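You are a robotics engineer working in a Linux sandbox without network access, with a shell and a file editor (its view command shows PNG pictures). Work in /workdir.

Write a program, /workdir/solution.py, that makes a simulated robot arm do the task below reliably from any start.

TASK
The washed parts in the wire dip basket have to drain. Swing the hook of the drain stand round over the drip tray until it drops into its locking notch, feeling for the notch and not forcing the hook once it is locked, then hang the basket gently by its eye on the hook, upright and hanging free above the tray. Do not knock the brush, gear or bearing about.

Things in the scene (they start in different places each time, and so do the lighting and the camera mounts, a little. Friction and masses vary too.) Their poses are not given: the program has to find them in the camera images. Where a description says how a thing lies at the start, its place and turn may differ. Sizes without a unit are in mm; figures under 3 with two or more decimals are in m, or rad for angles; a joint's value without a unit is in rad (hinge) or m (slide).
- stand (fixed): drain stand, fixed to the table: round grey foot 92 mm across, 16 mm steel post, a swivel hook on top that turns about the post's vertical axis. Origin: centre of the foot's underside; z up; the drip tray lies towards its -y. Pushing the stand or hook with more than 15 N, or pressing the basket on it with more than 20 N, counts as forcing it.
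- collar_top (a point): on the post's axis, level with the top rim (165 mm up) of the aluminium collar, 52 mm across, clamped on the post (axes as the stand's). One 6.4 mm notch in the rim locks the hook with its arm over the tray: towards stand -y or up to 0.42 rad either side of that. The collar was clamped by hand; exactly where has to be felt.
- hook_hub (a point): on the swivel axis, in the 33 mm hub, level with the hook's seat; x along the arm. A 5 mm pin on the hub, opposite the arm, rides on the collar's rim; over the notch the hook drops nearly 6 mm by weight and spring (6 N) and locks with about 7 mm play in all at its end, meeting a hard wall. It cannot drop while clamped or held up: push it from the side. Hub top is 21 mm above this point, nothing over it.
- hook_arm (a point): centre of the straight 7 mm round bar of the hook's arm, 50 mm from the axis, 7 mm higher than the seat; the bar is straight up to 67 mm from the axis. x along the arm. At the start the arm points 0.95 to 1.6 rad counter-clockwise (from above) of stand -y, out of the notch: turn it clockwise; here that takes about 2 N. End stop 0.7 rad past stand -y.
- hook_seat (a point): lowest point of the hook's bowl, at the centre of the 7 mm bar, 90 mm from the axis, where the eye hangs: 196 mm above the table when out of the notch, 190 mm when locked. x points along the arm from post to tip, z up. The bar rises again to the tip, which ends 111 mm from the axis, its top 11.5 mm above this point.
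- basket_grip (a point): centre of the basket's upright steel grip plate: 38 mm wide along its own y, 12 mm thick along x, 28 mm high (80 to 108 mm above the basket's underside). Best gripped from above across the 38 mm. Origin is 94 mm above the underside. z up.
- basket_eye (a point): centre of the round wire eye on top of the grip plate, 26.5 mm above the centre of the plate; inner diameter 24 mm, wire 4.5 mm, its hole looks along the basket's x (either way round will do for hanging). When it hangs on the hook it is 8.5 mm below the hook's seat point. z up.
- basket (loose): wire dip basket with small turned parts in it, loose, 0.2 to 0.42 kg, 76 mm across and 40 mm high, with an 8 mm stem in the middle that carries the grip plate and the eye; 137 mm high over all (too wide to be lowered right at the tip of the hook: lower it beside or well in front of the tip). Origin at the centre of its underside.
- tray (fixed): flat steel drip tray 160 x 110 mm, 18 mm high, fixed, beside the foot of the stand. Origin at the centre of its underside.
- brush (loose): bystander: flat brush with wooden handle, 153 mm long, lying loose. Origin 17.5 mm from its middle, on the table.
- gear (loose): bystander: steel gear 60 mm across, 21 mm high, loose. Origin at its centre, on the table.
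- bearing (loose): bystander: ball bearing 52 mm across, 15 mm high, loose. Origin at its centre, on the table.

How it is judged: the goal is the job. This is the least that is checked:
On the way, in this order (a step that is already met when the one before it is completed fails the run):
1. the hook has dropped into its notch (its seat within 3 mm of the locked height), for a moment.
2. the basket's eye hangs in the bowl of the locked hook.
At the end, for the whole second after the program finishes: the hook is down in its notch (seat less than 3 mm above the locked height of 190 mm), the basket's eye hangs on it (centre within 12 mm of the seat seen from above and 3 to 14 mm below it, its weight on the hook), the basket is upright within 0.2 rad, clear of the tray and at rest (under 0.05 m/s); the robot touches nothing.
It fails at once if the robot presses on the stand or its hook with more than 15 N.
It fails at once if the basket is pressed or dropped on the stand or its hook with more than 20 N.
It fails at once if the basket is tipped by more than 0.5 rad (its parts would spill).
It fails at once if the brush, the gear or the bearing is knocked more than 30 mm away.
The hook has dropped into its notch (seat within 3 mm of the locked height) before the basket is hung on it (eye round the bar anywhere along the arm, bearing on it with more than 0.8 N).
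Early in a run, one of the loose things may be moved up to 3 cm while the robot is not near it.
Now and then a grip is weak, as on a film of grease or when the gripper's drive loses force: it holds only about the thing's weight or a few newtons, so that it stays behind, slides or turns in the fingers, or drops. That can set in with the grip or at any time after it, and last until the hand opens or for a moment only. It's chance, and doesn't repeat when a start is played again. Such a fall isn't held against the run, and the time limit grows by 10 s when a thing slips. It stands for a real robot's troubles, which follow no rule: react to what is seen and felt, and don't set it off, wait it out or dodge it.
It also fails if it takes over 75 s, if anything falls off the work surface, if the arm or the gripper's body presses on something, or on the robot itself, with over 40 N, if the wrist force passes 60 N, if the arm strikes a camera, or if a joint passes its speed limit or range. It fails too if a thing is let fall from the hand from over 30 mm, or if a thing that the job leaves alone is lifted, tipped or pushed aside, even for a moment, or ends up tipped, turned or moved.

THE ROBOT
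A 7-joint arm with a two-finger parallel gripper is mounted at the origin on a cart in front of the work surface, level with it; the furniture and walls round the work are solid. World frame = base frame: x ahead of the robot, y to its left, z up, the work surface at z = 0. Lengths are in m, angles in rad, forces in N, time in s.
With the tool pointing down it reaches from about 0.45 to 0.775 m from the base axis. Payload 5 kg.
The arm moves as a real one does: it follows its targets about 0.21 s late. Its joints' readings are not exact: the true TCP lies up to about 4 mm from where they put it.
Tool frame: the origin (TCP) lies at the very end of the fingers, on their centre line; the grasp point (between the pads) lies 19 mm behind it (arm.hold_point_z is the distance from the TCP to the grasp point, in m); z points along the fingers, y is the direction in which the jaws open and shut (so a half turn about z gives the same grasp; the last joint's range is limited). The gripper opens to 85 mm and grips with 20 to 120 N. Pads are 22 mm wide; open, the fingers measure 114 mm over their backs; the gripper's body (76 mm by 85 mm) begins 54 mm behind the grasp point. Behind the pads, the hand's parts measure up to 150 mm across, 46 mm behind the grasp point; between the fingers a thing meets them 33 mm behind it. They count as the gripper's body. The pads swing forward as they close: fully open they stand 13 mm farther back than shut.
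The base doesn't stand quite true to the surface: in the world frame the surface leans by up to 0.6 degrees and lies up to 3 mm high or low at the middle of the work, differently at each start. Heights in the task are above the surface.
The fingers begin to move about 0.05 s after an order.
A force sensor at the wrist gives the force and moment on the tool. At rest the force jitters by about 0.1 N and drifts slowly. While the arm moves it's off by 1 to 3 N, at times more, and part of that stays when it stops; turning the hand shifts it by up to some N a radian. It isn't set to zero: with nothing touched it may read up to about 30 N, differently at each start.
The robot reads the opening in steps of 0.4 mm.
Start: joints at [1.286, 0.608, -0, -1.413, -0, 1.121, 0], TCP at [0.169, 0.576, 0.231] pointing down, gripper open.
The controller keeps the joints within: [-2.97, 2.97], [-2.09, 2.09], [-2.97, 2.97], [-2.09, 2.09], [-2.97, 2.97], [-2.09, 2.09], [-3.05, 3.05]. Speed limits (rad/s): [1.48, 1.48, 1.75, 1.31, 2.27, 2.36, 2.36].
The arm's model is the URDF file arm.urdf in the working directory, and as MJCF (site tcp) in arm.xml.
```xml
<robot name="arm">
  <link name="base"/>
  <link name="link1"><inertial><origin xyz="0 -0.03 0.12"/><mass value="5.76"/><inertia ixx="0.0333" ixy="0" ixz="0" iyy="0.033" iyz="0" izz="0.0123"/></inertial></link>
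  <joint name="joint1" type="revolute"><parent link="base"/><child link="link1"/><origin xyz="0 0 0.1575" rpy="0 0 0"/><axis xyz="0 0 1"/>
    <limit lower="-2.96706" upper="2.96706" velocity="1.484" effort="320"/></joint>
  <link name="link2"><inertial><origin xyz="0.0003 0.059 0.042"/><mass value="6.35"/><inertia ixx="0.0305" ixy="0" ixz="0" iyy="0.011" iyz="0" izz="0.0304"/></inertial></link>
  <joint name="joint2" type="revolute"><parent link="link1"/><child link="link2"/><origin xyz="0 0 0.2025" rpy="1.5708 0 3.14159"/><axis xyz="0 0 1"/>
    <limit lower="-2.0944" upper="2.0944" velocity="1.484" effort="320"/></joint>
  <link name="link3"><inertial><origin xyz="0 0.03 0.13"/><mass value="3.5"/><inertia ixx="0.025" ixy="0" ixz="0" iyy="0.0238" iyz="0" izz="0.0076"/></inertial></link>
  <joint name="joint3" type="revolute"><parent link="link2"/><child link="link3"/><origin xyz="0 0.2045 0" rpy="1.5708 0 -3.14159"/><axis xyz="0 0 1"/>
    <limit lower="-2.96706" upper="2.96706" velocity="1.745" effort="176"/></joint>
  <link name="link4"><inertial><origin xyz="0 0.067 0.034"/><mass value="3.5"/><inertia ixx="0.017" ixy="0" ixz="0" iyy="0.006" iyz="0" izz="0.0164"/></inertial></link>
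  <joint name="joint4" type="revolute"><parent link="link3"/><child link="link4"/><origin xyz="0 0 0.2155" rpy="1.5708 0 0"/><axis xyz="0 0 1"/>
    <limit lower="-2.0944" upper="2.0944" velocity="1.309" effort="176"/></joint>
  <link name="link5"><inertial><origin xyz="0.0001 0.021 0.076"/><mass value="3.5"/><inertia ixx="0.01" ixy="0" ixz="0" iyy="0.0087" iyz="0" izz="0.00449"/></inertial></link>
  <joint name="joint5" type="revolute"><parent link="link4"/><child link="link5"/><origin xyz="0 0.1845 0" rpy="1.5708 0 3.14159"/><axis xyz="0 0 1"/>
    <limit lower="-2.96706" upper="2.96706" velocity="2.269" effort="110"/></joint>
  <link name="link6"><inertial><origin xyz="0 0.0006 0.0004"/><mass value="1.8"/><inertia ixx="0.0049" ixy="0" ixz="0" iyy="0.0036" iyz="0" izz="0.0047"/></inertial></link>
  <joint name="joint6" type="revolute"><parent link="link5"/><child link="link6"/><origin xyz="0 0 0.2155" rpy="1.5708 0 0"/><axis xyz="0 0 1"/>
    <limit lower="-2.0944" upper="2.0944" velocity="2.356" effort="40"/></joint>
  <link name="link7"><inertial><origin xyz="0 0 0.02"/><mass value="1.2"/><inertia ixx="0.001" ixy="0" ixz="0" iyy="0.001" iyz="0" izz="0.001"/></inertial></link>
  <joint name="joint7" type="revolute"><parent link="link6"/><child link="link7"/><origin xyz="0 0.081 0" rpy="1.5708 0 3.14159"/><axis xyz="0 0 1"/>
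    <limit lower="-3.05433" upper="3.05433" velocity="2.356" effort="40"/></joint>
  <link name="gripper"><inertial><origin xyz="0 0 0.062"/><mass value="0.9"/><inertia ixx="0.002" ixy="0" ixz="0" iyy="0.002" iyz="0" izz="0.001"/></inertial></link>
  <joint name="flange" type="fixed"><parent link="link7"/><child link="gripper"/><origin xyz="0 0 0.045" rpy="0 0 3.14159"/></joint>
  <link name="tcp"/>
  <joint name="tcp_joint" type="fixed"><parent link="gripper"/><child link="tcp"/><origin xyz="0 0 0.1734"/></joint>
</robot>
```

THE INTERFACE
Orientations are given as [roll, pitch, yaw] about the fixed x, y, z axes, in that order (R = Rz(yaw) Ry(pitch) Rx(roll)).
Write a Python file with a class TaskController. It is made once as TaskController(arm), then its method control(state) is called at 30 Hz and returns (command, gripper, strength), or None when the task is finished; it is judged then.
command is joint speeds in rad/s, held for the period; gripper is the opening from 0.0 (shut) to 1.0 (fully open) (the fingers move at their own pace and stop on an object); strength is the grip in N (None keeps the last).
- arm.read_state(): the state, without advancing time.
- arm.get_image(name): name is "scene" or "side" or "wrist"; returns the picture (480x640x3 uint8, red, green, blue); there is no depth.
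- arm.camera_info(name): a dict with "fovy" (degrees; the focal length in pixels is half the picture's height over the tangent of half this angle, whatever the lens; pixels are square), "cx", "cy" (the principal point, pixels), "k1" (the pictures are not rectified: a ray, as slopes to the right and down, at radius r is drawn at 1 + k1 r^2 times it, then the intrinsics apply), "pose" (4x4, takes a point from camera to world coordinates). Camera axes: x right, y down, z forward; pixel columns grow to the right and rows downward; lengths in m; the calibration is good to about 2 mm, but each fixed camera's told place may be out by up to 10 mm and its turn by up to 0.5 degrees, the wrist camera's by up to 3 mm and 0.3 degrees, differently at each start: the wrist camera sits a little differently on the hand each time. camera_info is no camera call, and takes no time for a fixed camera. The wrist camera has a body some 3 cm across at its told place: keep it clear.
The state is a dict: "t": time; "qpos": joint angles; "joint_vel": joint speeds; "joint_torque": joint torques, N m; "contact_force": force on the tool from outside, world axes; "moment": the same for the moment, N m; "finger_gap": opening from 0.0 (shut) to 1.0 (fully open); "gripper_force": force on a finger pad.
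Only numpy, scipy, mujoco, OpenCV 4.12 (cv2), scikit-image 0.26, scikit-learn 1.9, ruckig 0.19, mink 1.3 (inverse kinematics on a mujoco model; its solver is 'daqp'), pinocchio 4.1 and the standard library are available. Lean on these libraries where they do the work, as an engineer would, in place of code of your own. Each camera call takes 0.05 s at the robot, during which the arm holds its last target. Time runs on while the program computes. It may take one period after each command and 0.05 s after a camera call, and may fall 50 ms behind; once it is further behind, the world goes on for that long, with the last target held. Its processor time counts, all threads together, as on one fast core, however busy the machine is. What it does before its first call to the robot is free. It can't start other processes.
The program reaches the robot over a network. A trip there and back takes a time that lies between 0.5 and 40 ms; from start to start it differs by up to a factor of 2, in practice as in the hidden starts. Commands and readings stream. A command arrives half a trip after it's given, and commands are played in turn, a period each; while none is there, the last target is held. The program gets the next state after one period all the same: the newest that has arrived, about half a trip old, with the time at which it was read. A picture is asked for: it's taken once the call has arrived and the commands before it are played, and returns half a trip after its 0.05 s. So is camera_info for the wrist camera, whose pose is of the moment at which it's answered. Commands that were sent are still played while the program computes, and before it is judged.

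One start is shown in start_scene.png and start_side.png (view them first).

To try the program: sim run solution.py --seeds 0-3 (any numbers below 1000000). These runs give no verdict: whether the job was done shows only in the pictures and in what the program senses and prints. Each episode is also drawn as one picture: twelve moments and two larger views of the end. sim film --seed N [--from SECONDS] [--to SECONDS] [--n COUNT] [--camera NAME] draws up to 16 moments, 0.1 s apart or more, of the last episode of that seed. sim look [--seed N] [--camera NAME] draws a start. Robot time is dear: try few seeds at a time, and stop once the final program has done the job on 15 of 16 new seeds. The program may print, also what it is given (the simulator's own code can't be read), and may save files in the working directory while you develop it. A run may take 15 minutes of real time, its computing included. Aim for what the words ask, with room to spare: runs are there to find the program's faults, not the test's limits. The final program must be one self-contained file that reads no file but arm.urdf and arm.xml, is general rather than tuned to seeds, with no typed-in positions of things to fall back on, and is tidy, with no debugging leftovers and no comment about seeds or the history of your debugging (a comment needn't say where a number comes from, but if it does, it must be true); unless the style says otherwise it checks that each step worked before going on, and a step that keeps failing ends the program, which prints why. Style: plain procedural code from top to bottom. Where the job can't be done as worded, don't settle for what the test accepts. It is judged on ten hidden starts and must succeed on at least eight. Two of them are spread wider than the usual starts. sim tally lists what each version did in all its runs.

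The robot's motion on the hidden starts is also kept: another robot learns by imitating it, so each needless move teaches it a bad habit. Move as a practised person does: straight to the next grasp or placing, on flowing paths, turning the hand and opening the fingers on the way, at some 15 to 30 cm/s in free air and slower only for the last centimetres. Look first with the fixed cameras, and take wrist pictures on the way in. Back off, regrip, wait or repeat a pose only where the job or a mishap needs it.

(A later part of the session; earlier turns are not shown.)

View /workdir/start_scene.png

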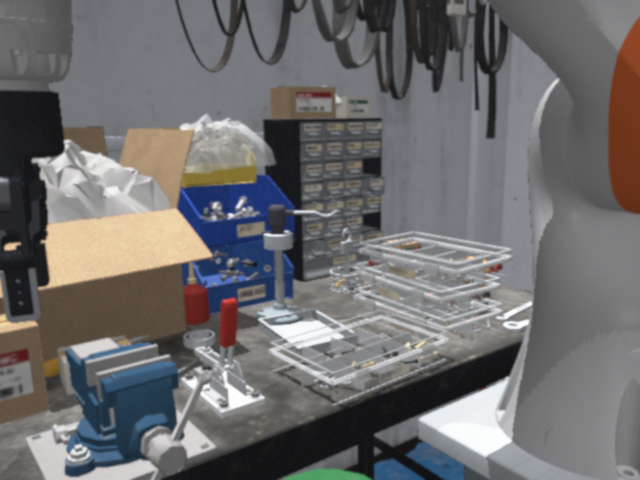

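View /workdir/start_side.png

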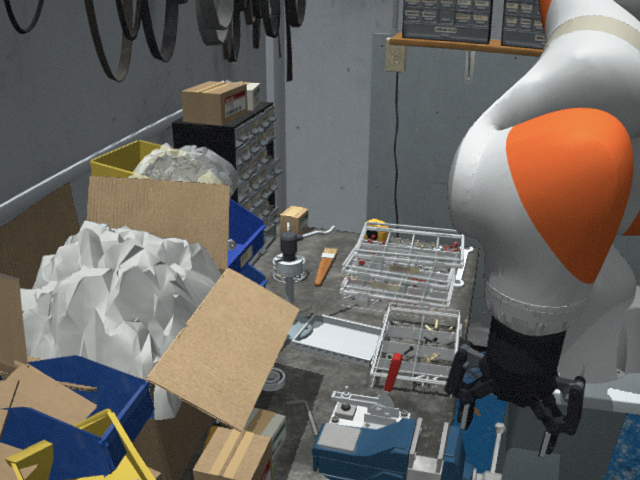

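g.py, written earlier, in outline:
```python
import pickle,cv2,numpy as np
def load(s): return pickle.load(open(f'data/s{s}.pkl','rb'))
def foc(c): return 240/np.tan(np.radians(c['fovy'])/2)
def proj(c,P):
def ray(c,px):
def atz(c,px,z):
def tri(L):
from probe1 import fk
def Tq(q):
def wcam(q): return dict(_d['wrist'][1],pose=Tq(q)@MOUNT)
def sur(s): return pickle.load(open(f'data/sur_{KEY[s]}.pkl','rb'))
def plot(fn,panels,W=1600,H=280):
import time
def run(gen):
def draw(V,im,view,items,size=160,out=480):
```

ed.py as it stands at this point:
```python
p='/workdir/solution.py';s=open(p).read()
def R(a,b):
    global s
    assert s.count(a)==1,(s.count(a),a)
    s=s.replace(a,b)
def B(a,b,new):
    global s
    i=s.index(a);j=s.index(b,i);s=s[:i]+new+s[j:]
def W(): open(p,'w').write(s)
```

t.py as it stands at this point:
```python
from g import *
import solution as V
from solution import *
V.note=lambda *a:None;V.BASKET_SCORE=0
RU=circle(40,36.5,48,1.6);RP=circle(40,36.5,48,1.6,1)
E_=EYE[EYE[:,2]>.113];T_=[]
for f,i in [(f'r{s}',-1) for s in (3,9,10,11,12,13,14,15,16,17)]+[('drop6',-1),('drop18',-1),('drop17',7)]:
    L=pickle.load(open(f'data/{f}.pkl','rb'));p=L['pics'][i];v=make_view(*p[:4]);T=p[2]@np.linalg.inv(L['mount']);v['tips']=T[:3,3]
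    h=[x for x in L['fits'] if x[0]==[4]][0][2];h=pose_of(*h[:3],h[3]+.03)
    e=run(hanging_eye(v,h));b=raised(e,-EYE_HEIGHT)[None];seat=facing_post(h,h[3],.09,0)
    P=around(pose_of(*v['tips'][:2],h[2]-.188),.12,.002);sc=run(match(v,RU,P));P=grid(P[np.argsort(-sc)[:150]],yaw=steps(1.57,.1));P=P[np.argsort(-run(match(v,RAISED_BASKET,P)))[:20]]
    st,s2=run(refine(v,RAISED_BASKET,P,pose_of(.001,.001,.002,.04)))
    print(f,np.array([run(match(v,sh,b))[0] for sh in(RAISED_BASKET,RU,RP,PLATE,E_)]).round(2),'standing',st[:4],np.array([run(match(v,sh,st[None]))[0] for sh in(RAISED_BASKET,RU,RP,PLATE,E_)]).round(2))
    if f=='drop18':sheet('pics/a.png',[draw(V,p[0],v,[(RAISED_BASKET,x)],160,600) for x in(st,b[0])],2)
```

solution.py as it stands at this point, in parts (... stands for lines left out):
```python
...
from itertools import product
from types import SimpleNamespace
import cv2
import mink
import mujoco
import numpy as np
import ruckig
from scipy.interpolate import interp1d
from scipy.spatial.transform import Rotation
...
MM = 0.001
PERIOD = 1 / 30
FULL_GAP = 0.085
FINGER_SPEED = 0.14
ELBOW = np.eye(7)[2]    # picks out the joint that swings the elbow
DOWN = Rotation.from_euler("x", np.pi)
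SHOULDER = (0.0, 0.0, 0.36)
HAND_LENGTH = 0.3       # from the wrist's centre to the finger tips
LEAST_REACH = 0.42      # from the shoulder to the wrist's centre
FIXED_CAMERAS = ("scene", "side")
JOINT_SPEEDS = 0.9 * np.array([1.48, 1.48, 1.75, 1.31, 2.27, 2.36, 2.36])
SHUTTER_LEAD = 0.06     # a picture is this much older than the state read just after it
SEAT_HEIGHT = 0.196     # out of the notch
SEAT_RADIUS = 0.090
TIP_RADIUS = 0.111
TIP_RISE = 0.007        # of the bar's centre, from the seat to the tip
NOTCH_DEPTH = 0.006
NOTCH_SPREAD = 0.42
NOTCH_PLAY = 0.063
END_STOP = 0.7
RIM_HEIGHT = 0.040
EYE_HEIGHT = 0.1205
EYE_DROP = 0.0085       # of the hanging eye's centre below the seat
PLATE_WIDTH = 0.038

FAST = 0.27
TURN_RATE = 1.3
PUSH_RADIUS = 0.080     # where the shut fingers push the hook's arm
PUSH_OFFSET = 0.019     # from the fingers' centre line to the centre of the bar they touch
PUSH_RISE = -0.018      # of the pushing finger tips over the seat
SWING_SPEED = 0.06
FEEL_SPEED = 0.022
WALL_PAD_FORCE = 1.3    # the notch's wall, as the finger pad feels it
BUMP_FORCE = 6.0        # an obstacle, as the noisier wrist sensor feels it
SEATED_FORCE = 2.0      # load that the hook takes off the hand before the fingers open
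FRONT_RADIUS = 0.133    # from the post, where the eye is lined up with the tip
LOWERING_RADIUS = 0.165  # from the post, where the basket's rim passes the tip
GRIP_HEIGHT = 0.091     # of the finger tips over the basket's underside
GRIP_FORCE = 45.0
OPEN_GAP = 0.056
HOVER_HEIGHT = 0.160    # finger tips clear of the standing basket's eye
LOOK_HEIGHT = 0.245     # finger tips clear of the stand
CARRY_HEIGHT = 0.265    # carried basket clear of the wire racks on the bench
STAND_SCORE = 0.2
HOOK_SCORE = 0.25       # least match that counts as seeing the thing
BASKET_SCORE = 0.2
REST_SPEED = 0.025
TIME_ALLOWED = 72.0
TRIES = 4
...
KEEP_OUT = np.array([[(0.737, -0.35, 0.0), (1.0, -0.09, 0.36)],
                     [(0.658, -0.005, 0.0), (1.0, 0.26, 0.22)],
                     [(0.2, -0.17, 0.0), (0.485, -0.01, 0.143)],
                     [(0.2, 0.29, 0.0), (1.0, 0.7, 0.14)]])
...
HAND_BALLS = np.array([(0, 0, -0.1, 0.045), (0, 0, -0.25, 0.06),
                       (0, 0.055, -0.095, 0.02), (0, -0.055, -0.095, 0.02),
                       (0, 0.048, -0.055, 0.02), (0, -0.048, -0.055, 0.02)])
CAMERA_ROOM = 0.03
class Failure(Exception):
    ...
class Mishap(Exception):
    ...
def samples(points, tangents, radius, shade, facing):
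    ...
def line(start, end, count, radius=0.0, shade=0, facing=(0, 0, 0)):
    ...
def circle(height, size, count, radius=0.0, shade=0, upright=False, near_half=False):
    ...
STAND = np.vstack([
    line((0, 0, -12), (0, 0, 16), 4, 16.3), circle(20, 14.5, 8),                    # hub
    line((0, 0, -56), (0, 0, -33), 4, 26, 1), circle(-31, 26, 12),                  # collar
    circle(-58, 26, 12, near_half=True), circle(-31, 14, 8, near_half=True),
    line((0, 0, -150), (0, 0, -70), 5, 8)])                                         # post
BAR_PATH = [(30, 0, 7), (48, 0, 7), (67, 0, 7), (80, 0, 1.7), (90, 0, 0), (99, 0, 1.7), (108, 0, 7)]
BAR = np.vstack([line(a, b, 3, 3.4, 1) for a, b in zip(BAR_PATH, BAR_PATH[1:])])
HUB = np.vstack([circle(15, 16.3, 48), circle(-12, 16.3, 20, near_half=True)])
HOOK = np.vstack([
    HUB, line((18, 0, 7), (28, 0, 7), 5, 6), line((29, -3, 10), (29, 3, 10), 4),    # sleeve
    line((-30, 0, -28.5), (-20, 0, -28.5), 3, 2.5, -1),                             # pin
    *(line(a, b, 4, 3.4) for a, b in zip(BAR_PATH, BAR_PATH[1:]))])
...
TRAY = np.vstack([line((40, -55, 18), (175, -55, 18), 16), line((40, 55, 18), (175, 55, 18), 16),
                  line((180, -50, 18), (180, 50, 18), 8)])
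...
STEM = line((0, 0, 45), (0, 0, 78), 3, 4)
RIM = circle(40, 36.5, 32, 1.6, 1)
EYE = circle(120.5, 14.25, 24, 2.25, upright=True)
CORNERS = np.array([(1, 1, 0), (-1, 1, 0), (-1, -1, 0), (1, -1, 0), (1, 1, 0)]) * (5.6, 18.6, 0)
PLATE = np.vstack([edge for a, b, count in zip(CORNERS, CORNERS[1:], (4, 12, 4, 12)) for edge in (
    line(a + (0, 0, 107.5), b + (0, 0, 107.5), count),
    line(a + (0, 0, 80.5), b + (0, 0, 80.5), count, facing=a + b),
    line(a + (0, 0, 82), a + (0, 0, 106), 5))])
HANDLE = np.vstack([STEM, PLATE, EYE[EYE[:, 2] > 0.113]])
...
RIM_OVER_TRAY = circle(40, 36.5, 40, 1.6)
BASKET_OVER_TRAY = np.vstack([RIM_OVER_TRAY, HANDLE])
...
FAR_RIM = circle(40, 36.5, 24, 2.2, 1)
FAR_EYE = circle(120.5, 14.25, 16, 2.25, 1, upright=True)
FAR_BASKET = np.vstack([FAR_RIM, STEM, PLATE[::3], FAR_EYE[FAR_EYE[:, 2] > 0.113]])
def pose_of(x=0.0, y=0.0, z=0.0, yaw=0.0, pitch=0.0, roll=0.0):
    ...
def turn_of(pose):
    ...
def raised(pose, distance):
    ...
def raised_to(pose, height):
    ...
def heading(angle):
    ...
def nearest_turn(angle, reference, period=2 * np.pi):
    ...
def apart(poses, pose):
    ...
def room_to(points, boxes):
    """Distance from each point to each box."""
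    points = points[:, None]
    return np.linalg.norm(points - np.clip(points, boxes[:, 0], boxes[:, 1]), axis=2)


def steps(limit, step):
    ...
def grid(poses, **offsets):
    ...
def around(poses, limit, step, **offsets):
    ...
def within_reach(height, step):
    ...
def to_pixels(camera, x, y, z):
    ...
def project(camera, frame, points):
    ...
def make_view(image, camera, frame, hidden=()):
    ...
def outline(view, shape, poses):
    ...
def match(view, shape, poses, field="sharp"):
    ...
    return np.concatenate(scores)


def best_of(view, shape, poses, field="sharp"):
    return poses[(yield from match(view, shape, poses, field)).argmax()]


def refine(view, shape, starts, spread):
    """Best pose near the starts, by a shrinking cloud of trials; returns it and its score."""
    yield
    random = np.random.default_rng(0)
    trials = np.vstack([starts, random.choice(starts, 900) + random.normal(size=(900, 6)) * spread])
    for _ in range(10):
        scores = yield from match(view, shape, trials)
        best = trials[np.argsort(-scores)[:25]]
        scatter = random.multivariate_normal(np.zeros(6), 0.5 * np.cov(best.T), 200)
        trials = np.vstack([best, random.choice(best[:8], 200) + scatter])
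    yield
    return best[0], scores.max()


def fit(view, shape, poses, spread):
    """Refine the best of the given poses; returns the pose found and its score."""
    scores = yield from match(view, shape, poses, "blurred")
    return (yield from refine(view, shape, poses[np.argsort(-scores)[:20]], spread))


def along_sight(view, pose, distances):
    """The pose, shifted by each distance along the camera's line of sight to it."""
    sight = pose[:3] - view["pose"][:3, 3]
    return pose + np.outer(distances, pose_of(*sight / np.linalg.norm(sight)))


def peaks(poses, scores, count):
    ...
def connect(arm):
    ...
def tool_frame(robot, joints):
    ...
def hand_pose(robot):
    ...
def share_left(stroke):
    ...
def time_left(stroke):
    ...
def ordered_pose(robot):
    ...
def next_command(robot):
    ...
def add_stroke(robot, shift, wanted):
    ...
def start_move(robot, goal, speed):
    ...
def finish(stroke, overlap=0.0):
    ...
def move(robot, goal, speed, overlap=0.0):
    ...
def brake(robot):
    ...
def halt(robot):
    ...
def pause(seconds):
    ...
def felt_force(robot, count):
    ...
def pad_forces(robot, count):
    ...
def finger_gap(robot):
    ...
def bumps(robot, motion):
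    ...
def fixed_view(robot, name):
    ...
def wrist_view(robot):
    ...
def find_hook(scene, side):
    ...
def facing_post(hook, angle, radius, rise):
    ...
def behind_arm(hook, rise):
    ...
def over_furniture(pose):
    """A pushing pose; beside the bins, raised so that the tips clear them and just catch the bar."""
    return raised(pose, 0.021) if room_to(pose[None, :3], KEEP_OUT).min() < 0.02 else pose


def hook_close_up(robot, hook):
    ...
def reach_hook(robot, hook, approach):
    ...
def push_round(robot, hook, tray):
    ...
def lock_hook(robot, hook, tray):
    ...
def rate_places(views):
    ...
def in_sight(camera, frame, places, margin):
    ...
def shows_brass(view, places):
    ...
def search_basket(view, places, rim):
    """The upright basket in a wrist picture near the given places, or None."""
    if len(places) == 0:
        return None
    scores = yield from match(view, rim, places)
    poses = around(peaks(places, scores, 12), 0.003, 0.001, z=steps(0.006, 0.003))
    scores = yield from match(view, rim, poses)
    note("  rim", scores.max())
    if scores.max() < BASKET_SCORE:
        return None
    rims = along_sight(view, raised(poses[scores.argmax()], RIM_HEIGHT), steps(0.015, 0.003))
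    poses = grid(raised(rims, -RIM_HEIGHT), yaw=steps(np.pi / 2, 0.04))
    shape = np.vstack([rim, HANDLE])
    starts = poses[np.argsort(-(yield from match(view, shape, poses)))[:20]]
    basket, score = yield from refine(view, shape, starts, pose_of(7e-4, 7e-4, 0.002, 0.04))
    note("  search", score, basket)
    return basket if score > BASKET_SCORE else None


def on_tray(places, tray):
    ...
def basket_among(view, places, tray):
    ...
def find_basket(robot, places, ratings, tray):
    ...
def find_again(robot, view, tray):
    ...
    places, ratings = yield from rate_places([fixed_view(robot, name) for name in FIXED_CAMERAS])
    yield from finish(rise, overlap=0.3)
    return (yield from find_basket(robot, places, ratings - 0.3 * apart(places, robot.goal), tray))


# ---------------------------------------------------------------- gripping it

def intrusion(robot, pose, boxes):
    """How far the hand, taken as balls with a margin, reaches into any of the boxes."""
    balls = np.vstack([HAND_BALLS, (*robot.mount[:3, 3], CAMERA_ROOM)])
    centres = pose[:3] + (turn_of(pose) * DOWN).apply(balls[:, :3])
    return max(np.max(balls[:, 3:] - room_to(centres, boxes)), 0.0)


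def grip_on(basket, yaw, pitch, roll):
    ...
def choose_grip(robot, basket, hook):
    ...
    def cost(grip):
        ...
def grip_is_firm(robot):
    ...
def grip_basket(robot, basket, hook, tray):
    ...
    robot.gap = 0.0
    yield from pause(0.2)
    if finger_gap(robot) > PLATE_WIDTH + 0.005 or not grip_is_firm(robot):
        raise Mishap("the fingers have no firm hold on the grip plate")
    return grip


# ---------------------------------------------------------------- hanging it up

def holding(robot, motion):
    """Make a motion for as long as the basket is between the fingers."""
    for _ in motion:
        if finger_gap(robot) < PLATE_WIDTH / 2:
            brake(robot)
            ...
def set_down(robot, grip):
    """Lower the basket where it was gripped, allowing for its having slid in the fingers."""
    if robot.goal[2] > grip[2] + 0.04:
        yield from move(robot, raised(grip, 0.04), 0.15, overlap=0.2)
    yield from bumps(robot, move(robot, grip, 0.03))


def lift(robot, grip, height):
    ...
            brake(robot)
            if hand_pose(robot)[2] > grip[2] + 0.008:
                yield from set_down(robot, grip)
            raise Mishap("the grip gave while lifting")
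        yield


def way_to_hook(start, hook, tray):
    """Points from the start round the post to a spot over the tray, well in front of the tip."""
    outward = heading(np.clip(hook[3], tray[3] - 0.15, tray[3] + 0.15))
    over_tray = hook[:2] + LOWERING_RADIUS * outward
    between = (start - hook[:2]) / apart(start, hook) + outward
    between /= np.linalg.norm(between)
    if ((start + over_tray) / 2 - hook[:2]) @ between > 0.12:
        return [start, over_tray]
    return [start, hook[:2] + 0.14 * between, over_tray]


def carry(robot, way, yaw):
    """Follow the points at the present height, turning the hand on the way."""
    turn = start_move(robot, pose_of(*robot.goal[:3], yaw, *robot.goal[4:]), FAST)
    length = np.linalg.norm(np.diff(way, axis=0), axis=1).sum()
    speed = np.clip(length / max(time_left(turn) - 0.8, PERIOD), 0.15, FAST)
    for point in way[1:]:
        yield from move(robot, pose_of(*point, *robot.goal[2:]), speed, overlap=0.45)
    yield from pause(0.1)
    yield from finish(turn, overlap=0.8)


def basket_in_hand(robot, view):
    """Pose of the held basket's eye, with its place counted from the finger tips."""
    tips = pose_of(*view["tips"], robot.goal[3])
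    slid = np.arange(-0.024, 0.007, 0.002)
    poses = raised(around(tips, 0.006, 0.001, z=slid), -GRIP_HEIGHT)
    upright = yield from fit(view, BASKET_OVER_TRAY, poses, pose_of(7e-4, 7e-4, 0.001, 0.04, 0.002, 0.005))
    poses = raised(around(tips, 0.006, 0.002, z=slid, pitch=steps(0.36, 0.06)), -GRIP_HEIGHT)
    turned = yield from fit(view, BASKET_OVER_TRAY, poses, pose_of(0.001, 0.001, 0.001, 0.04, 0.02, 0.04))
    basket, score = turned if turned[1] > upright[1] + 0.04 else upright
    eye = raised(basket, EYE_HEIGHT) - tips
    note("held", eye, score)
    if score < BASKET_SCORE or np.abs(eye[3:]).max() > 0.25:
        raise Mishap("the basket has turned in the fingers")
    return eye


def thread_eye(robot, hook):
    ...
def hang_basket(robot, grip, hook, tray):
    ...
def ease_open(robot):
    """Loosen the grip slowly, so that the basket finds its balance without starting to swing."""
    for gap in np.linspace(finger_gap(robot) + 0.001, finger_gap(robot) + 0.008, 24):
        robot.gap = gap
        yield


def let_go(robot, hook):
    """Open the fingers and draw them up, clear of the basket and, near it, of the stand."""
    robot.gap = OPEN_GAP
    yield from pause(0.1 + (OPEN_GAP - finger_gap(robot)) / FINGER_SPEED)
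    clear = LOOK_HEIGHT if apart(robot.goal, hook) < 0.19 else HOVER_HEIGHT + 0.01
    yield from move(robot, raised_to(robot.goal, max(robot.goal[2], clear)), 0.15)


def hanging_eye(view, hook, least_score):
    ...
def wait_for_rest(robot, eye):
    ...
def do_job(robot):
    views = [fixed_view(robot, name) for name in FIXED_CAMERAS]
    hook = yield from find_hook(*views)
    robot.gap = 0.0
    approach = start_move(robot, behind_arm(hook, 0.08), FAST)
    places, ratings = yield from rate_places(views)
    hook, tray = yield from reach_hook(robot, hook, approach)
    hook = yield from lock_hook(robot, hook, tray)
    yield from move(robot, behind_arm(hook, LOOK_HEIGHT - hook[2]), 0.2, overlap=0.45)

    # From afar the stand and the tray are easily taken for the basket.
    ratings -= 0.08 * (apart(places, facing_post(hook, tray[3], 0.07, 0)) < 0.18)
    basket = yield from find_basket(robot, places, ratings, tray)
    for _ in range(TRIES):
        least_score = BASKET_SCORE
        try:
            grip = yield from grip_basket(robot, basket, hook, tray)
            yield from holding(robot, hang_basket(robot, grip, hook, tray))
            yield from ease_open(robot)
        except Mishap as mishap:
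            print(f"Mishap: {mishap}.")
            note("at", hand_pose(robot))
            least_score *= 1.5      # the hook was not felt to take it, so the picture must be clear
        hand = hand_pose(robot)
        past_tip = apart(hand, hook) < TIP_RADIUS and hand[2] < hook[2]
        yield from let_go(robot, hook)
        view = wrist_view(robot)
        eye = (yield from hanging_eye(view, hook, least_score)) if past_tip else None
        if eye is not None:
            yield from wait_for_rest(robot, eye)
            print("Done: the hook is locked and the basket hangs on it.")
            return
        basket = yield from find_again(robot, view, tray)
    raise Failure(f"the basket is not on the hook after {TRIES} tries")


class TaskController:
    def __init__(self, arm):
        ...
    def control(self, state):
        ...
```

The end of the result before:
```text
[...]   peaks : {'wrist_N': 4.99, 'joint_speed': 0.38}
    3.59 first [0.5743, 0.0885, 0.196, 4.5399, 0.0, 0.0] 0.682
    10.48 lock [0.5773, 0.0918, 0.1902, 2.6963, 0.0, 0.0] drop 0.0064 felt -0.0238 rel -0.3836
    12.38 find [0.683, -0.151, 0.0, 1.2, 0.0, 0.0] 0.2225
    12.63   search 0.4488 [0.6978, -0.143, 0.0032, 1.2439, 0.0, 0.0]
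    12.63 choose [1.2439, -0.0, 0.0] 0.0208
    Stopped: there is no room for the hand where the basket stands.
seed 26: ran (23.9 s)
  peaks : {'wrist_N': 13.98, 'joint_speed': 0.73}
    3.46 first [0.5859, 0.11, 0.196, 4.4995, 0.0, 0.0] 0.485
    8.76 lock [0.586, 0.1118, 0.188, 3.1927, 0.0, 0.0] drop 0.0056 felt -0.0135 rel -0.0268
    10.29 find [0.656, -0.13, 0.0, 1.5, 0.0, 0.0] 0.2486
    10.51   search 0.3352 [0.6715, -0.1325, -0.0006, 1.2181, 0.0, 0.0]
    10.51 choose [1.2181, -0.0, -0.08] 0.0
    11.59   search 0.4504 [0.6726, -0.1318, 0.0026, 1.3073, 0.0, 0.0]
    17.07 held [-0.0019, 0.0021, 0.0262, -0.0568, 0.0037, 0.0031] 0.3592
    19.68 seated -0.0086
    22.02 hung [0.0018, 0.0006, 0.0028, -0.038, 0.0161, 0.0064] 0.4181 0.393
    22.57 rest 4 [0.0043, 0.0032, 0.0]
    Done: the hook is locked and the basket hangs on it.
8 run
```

```bash
cd /workdir; python3 - <<'E'
from g import *
import solution as V
L=pickle.load(open('data/r21.pkl','rb'));log=[l for l in L['log'] if 9<l[0]['t']<36];tt=np.array([l[0]['t'] for l in log]);P=np.array([fk(l[0]['qpos'])[0] for l in log]);F=np.array([l[0]['contact_force'] for l in log])
plot('pics/b.png',[[(tt,P-P[0])],[(tt,F-F[0])],[(tt,[l[0]['finger_gap']*85 for l in log]),(tt,[l[0]['gripper_force'] for l in log])]])
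T=[]
for f in L['fits']:
    p=L['pics'][f[0][0]]
    if 14<p[4]<15.3 or 29<p[4]<30.5:T.append(draw(V,p[0],dict(p[1],pose=p[2]),[(f[1],f[2])],260,480));print(f[2],f[3])
for s in (23,25,26,21):T.append(pickle.load(open(f'data/r{s}.pkl','rb'))['pics'][5 if s in(23,25) else 6][0][:,160 if s in(23,25) else 80:,::-1][:,:480])
sheet('pics/a.png',T,4)
E
```

View /workdir/pics/a.png

View /workdir/pics/b.png

```text
[ 0.4605  0.1248  0.0623  0.2055  0.0051 -0.0113] 0.2826943030724159
[ 0.4791  0.1267  0.0845  0.1658 -0.252  -0.0336] 0.3208393683800331
[ 0.4602  0.1258  0.0679  0.2315  0.0021 -0.0097] 0.3278719723879636
[ 0.4567  0.1236  0.0684  0.2195  0.034  -0.0209] 0.35027330000321943
```

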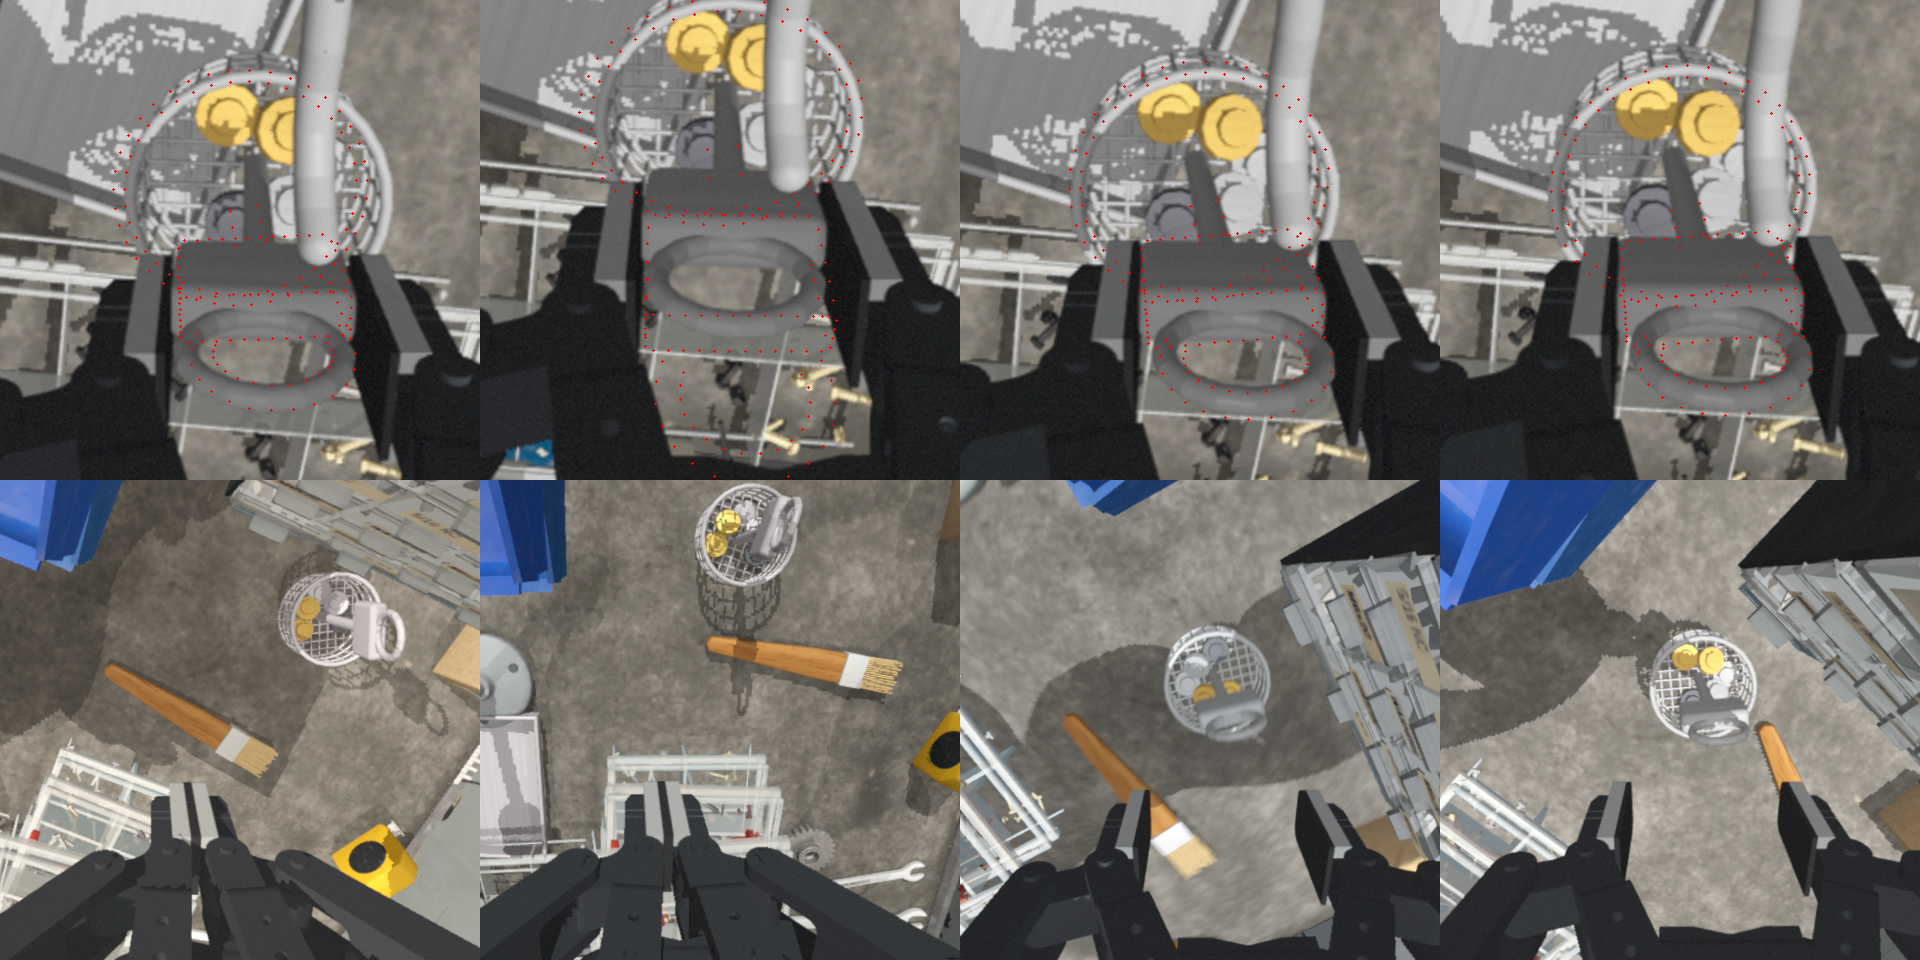

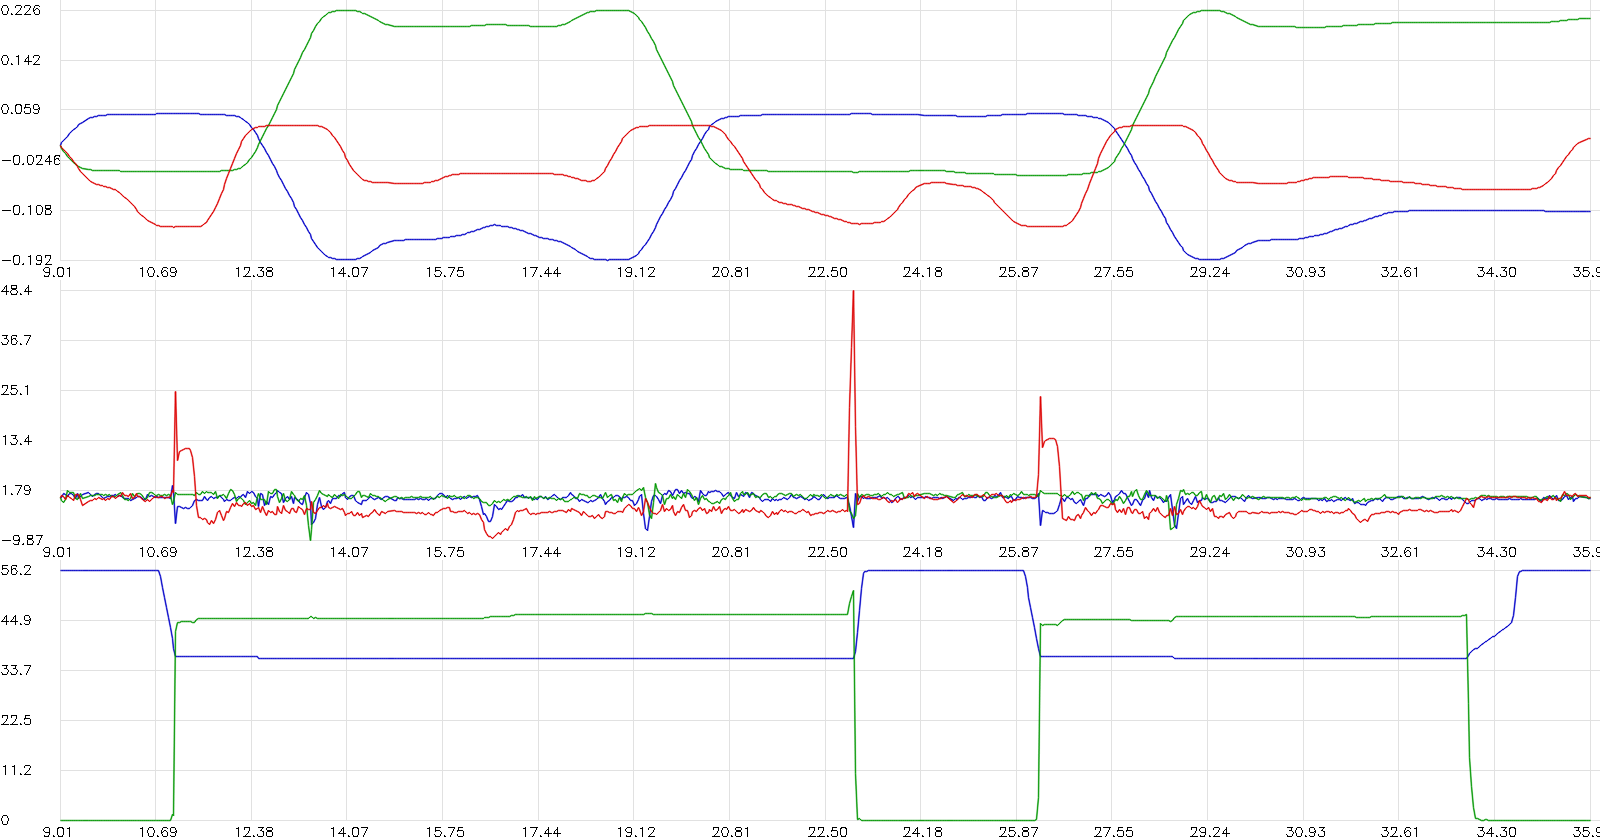

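```bash
cd /workdir; python3 - <<'E'
from ed import *
R("PLATE_WIDTH = 0.038\n","PLATE_WIDTH = 0.038\nPLATE_THICKNESS = 0.012\n")
R("LOWERING_RADIUS = 0.165  #","LOWERING_RADIUS = 0.17  #")
R('''    points = points[:, None]
    return np.linalg.norm(points - np.clip(points, boxes[:, 0], boxes[:, 1]), axis=2)''','''    points = points[..., None, :]
    return np.linalg.norm(points - np.clip(points, boxes[:, 0], boxes[:, 1]), axis=-1)''')
R("room_to(pose[None, :3], KEEP_OUT)","room_to(pose[:3], KEEP_OUT)")
B("def intrusion","# ---------------------------------------------------------------- hanging",'''def intrusion(robot, poses, boxes):
    """How far the hand, taken as balls with a margin, reaches into any box at each pose."""
    balls = np.vstack([HAND_BALLS, (*robot.mount[:3, 3], CAMERA_ROOM)])
    turns = (turn_of(poses) * DOWN).as_matrix()
    centres = poses[..., None, :3] + balls[:, :3] @ np.swapaxes(turns, -1, -2)
    return np.max(balls[:, 3:] - room_to(centres, boxes), axis=(-1, -2), initial=0.0)


def obstacles(hook):
    bar = [facing_post(hook, hook[3], radius, TIP_RISE)[:3] for radius in np.linspace(0, 0.107, 12)]
    post = (hook[:3] - (0.026, 0.026, SEAT_HEIGHT), hook[:3] + 0.026)
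    return np.vstack([KEEP_OUT, [(point - 0.004, point + 0.004) for point in bar], [post]])


def grips_on(basket, yaws, pitches, rolls):
    pads = pose_of(*basket[:2], basket[2] + GRIP_HEIGHT + 0.01)
    return raised(grid(pads, yaw=yaws, pitch=pitches, roll=rolls), -0.01)


def choose_grip(robot, basket, hook, across):
    """The grip with most room for the hand and least turning and leaning, and its intrusion."""
    if across == PLATE_WIDTH:
        quarters, pitches, rolls = (0, 2), 0.06 * np.arange(-5, 4), steps(0.2, 0.04)
    else:
        quarters, pitches, rolls = (1, 3), 0.06 * np.arange(-10, 4), [0.0]
    yaws = nearest_turn(basket[3] + np.pi / 2 * np.array(quarters), np.arctan2(basket[1], basket[0]))
    grips = grips_on(basket, yaws, pitches, rolls)
    reach = np.linalg.norm(raised(grips, HAND_LENGTH)[:, :3] - SHOULDER, axis=1)
    intrusions = intrusion(robot, grips, obstacles(hook)) + (reach < LEAST_REACH)
    turning = np.abs(grips[:, 3] - robot.goal[3]) + np.abs(grips[:, 3] - (hook[3] - np.pi))
    leaning = np.abs(grips[:, 4:]).sum(axis=1) * (35 if across == PLATE_WIDTH else 3)
    best = np.argmin(turning + leaning + 1000 * intrusions)
    return grips[best], intrusions[best]


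def hover(robot, pose, hook):
    """Go to a pose over the basket, standing off from the furniture while the hand turns."""
    brake(robot)
    vias = pose - np.outer(np.arange(0, 0.07, 0.01), pose_of(x=1))
    worst = [intrusion(robot, np.linspace(robot.goal, via, 20)[2:-1], obstacles(hook)).max()
             for via in vias]
    via = vias[np.argmin(np.maximum(worst, 0.003))]
    note("hover", apart(via, pose), worst)
    if apart(via, pose) > 0:
        yield from move(robot, via, 0.2, overlap=0.55)
    yield from move(robot, pose, 0.2, overlap=0.15)


def grip_is_firm(robot, across=PLATE_WIDTH):
    return max(pad_forces(robot, 2)) > GRIP_FORCE / 2 and abs(finger_gap(robot) - across) < 0.0045


def grip_plate(robot, basket, hook, tray, across):
    """Come down over the plate, with a last look on the way in, and close on it.

    Returns the grip and the basket's pose as last seen.
    """
    grip, intruding = choose_grip(robot, basket, hook, across)
    note("choose", across, grip[3:], intruding)
    if intruding > 0.007:
        raise Failure("there is no room for the hand where the basket stands")
    yield from hover(robot, raised_to(grip, basket[2] + HOVER_HEIGHT), hook)
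    seen = yield from basket_among(wrist_view(robot), around(basket, 0.04, 0.002), tray)
    if seen is not None:
        basket = seen
    elif not on_tray(basket, tray):     # there it fades in the hand's shadow, steel on steel
        raise Mishap("the basket is not under the hand")
    grip, = grips_on(basket, nearest_turn(basket[3], grip[3], np.pi / 2), *grip[4:])
    over = raised_to(grip, robot.goal[2])
    lined_up = apart(over, robot.goal) < 0.008 and abs(over[3] - robot.goal[3]) < 0.25
    yield from move(robot, over, 0.1, overlap=1.0 if lined_up else 0.2)
    tight = intrusion(robot, grip, obstacles(hook)) > 0.003
    if (yield from bumps(robot, move(robot, grip, 0.04 if tight else 0.11))):
        raise Mishap("something is in the way of the fingers")
    for gap in np.arange(OPEN_GAP, across - 0.003, -0.002):
        robot.gap = gap
        yield
    robot.gap = 0.0
    yield from pause(0.2)
    if not grip_is_firm(robot, across):
        raise Mishap("the fingers have no firm hold on the grip plate")
    return grip, basket


def make_room(robot, basket, hook, tray):
    """If the open hand does not fit round the basket, pinch its plate and draw it out a little."""
    def fits(pose):
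        return choose_grip(robot, pose, hook, PLATE_WIDTH)[1] < 0.002

    if fits(basket) or on_tray(basket, tray):
        return basket
    ways = [pose_of(*heading(angle)) for angle in (np.pi, -np.pi / 2, 0.0)]
    shift = next((way * (length + 0.004) for length, way in product(np.arange(1, 9) * 0.004, ways)
                  if fits(basket + way * length)), None)
    if shift is None:
        raise Failure("there is no room for the hand where the basket stands")
    note("draw out", shift)
    grip, basket = yield from grip_plate(robot, basket, hook, tray, PLATE_THICKNESS)
    start_move(robot, grip + pose_of(z=0.0015), 0.05)
    yield from move(robot, robot.goal + shift, 0.05)
    yield from pause(0.1)
    yield from let_go(robot, hook, overlap=0.3)
    return basket + shift


''')
B("    if robot.goal[2] > grip[2] + 0.04:","\n\ndef lift",'''    if robot.goal[2] > grip[2] + 0.03:
        yield from move(robot, raised(grip, 0.03), 0.15)
    yield from bumps(robot, move(robot, grip, 0.012))
''')
B("def way_to_hook","def carry",'''def way_to_hook(start, hook, tray):
    """The shortest way round the stand and hook to a spot over the tray, in front of the tip."""
    bearing = np.clip(hook[3], tray[3] - 0.15, tray[3] + 0.15)
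    end = hook[:2] + LOWERING_RADIUS * heading(bearing)
    arm = hook[:2] + np.outer((0.0, 0.04, 0.075, 0.107), heading(hook[3]))
    room = np.array([0.085, 0.07, 0.062, 0.062])

    def cost(way):
        points = np.linspace(way[:-1], way[1:], 40).reshape(-1, 1, 2)
        crowding = np.max(room - np.linalg.norm(points - arm, axis=2), initial=0.0)
        return length_of(way) + 0.002 * len(way) + 20 * crowding

    vias = [hook[:2] + radius * heading(bearing + angle)
            for radius, angle in product((0.12, 0.15, 0.18, 0.2), np.arange(0.2, 1.6, 0.15))]
    return min([[start, end]] + [[start, via, end] for via in vias], key=cost)


def length_of(way):
    return np.linalg.norm(np.diff(way, axis=0), axis=1).sum()


''')
R('''    length = np.linalg.norm(np.diff(way, axis=0), axis=1).sum()
    speed = np.clip(length /''','''    speed = np.clip(length_of(way) /''')
R('''        yield from move(robot, pose_of(*point, *robot.goal[2:]), speed, overlap=0.45)
''','''        yield from move(robot, pose_of(*point, *robot.goal[2:]), speed, overlap=0.42)
''')
B("    slid = np.arange(-0.024","    eye = raised(basket, EYE_HEIGHT) - tips",'''    poses = around(tips, 0.005, 0.001, z=np.arange(-0.024, 0.007, 0.001))
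    handle = yield from best_of(view, HANDLE, raised(poses, -GRIP_HEIGHT), "blurred")
    poses = grid(along_sight(view, raised(handle, EYE_HEIGHT), steps(0.012, 0.002)),
                 pitch=steps(0.3, 0.015), roll=steps(0.15, 0.015))
    basket, score = yield from fit(view, BASKET_OVER_TRAY, raised(poses, -EYE_HEIGHT),
                                   pose_of(4e-4, 4e-4, 5e-4, 0.04, 0.004, 0.004), "sharp")
''')
R('''def fit(view, shape, poses, spread):''','''def fit(view, shape, poses, spread, field="blurred"):''')
B("def refine(","def along_sight",'''def fit(view, shape, poses, spread, field="blurred"):
    """Refine the best of the poses by a shrinking cloud of trials; returns a pose and its score."""
    starts = poses[np.argsort(-(yield from match(view, shape, poses, field)))[:20]]
    yield
    random = np.random.default_rng(0)
    trials = np.vstack([starts, random.choice(starts, 900) + random.normal(size=(900, 6)) * spread])
    for _ in range(10):
        scores = yield from match(view, shape, trials)
        best = trials[np.argsort(-scores)[:25]]
        scatter = random.multivariate_normal(np.zeros(6), 0.5 * np.cov(best.T), 200)
        trials = np.vstack([best, random.choice(best[:8], 200) + scatter])
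    yield
    return best[0], scores.max()


''')
B("    shape = np.vstack([rim, HANDLE])",'    note("  search"','''    basket, score = yield from fit(view, np.vstack([rim, HANDLE]), poses,
                                   pose_of(7e-4, 7e-4, 0.002, 0.04), "sharp")
''')
R("def let_go(robot, hook):","def let_go(robot, hook, overlap=0.0):")
R("clear)), 0.15)","clear)), 0.15, overlap)")
R("            grip = yield from grip_basket(robot, basket, hook, tray)\n","            basket = yield from make_room(robot, basket, hook, tray)\n            grip, _ = yield from grip_plate(robot, basket, hook, tray, PLATE_WIDTH)\n")
W()
E
python3 - <<'E'
s=open('/workdir/wrap.txt').read()
s=s.replace("_rf=refine","_rf=fit").replace("def refine(view,shape,pose,spread)","def fit(view,shape,*a)").replace("_rf(view,shape,pose,spread)","_rf(view,shape,*a)")
open('/workdir/wrap.txt','w').write(s)
E
cat > t.py <<'E'
from g import *
import solution as V
from solution import *
from scipy.optimize import differential_evolution as de
V.note=lambda *a:None
for s in (0,2,3,4,7,8,10,12,14,16,18,19,20,21,22,24,26):
  L=pickle.load(open(f'data/r{s}.pkl','rb'));tt=np.array([l[0]['t'] for l in L['log']])
  for p in L['pics']:
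    if p[0] is None or L['log'][np.searchsorted(tt,p[4])][0]['gripper_force']<20:continue
    v=make_view(*p[:4]);T=p[2]@np.linalg.inv(L['mount']);v['tips']=T[:3,3];yaw=np.arctan2(T[1,0],T[0,0])
    t0=time.process_time();e=run(basket_in_hand(SimpleNamespace(goal=pose_of(yaw=yaw)),v));t0=time.process_time()-t0;tips=pose_of(*v['tips'],yaw)
    f=lambda X:-run(match(v,BASKET_OVER_TRAY,raised(X.T+tips,-EYE_HEIGHT)));c=pose_of(z=.024);w=pose_of(.007,.007,.011,.2,.12,.15)
    r=min((de(f,np.c_[c-w,c+w],vectorized=True,updating='deferred',polish=False,popsize=50,maxiter=200,tol=.003,recombination=.95,strategy='rand1bin',seed=k) for k in range(2)),key=lambda r:r.fun)
    print(s,e,-f(e[:,None]).round(3),'|',r.x,round(-r.fun,3),round(t0,2))
E
export OMP_NUM_THREADS=1 OPENBLAS_NUM_THREADS=1; python3 t.py
```

```text
0 [-0.0004 -0.0006  0.0289 -0.0523 -0.0117  0.0094] [0.271] | [-0.0006 -0.0005  0.0287 -0.0631 -0.0097  0.0112] 0.275 0.12
0 [-0.0012 -0.0002  0.0258  0.069  -0.0109  0.0179] [0.28] | [-0.0006 -0.0003  0.0264  0.0665 -0.0103  0.0126] 0.28 0.12
2 [-0.0051  0.0024  0.0193 -0.0005 -0.0891  0.0006] [0.297] | [-0.0053  0.0023  0.0194 -0.0003 -0.0916  0.0038] 0.299 0.12
3 [-0.0032  0.0009  0.0248 -0.0002 -0.0155 -0.007 ] [0.256] | [-0.0033  0.0009  0.0247 -0.0017 -0.0165 -0.0066] 0.255 0.1
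4 [-0.0026 -0.001   0.0235 -0.0357  0.0016  0.0068] [0.299] | [-0.0006  0.0008  0.0276  0.0506 -0.0204  0.0024] 0.347 0.12
7 [ 0.0008  0.0017  0.0287  0.0229 -0.0025  0.0098] [0.326] | [ 0.0008  0.0017  0.0287  0.0228 -0.0028  0.0097] 0.325 0.11
8 [ 0.0025  0.0023  0.027   0.062  -0.0073 -0.0107] [0.318] | [ 0.0028  0.0023  0.0274  0.064  -0.0051 -0.0114] 0.318 0.12
10 [ 0.0004  0.0031  0.0292 -0.0044 -0.0097  0.005 ] [0.357] | [ 0.0003  0.003   0.0291 -0.0041 -0.0097  0.0057] 0.356 0.12
12 [-0.0058 -0.0012  0.0135  0.006   0.0049 -0.003 ] [0.33] | [-0.0017  0.0007  0.0217 -0.0075 -0.0105 -0.0025] 0.354 0.12
14 [-0.0039  0.0007  0.0237 -0.0493 -0.0339  0.0131] [0.288] | [-0.004   0.0007  0.0237 -0.0487 -0.0347  0.0131] 0.288 0.11
16 [ 0.0007  0.0011  0.0292 -0.0494 -0.0042  0.0065] [0.304] | [ 0.0008  0.0011  0.0292 -0.0505 -0.0032  0.0058] 0.303 0.12
18 [-0.0045  0.0005  0.0234 -0.004  -0.0013  0.0131] [0.258] | [-0.0054  0.0009  0.0225  0.0781 -0.0647  0.0209] 0.273 0.15
19 [-0.0004  0.0024  0.0274 -0.0197 -0.0114  0.0143] [0.331] | [-0.0005  0.0025  0.0273 -0.0208 -0.0119  0.0144] 0.33 0.12
20 [-0.0047 -0.001   0.0205  0.0543 -0.0605  0.0069] [0.329] | [-0.0048 -0.0009  0.0204  0.0565 -0.0613  0.0059] 0.329 0.12
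21 [ 0.0006  0.003   0.0238  0.0243  0.0641 -0.1041] [0.346] | [ 0.0005  0.0026  0.0225  0.0195  0.0709 -0.103 ] 0.376 0.12
21 [-0.006  -0.0009  0.0193  0.0427  0.0338 -0.0215] [0.348] | [-0.0059 -0.0009  0.0194  0.0448  0.0329 -0.021 ] 0.35 0.12
22 [-0.0046  0.0008  0.0219 -0.0774 -0.0275  0.0286] [0.324] | [-0.0003  0.0007  0.0282 -0.024  -0.0154 -0.0006] 0.325 0.12
24 [ 0.0003  0.0032  0.0264 -0.0103 -0.0078  0.0095] [0.389] | [ 0.0002  0.0032  0.0263 -0.0108 -0.0088  0.0102] 0.389 0.13
26 [-0.002   0.0021  0.0253 -0.0681 -0.0195 -0.0049] [0.359] | [-0.0014  0.0022  0.0267 -0.0605  0.0104  0.0022] 0.362 0.13
```

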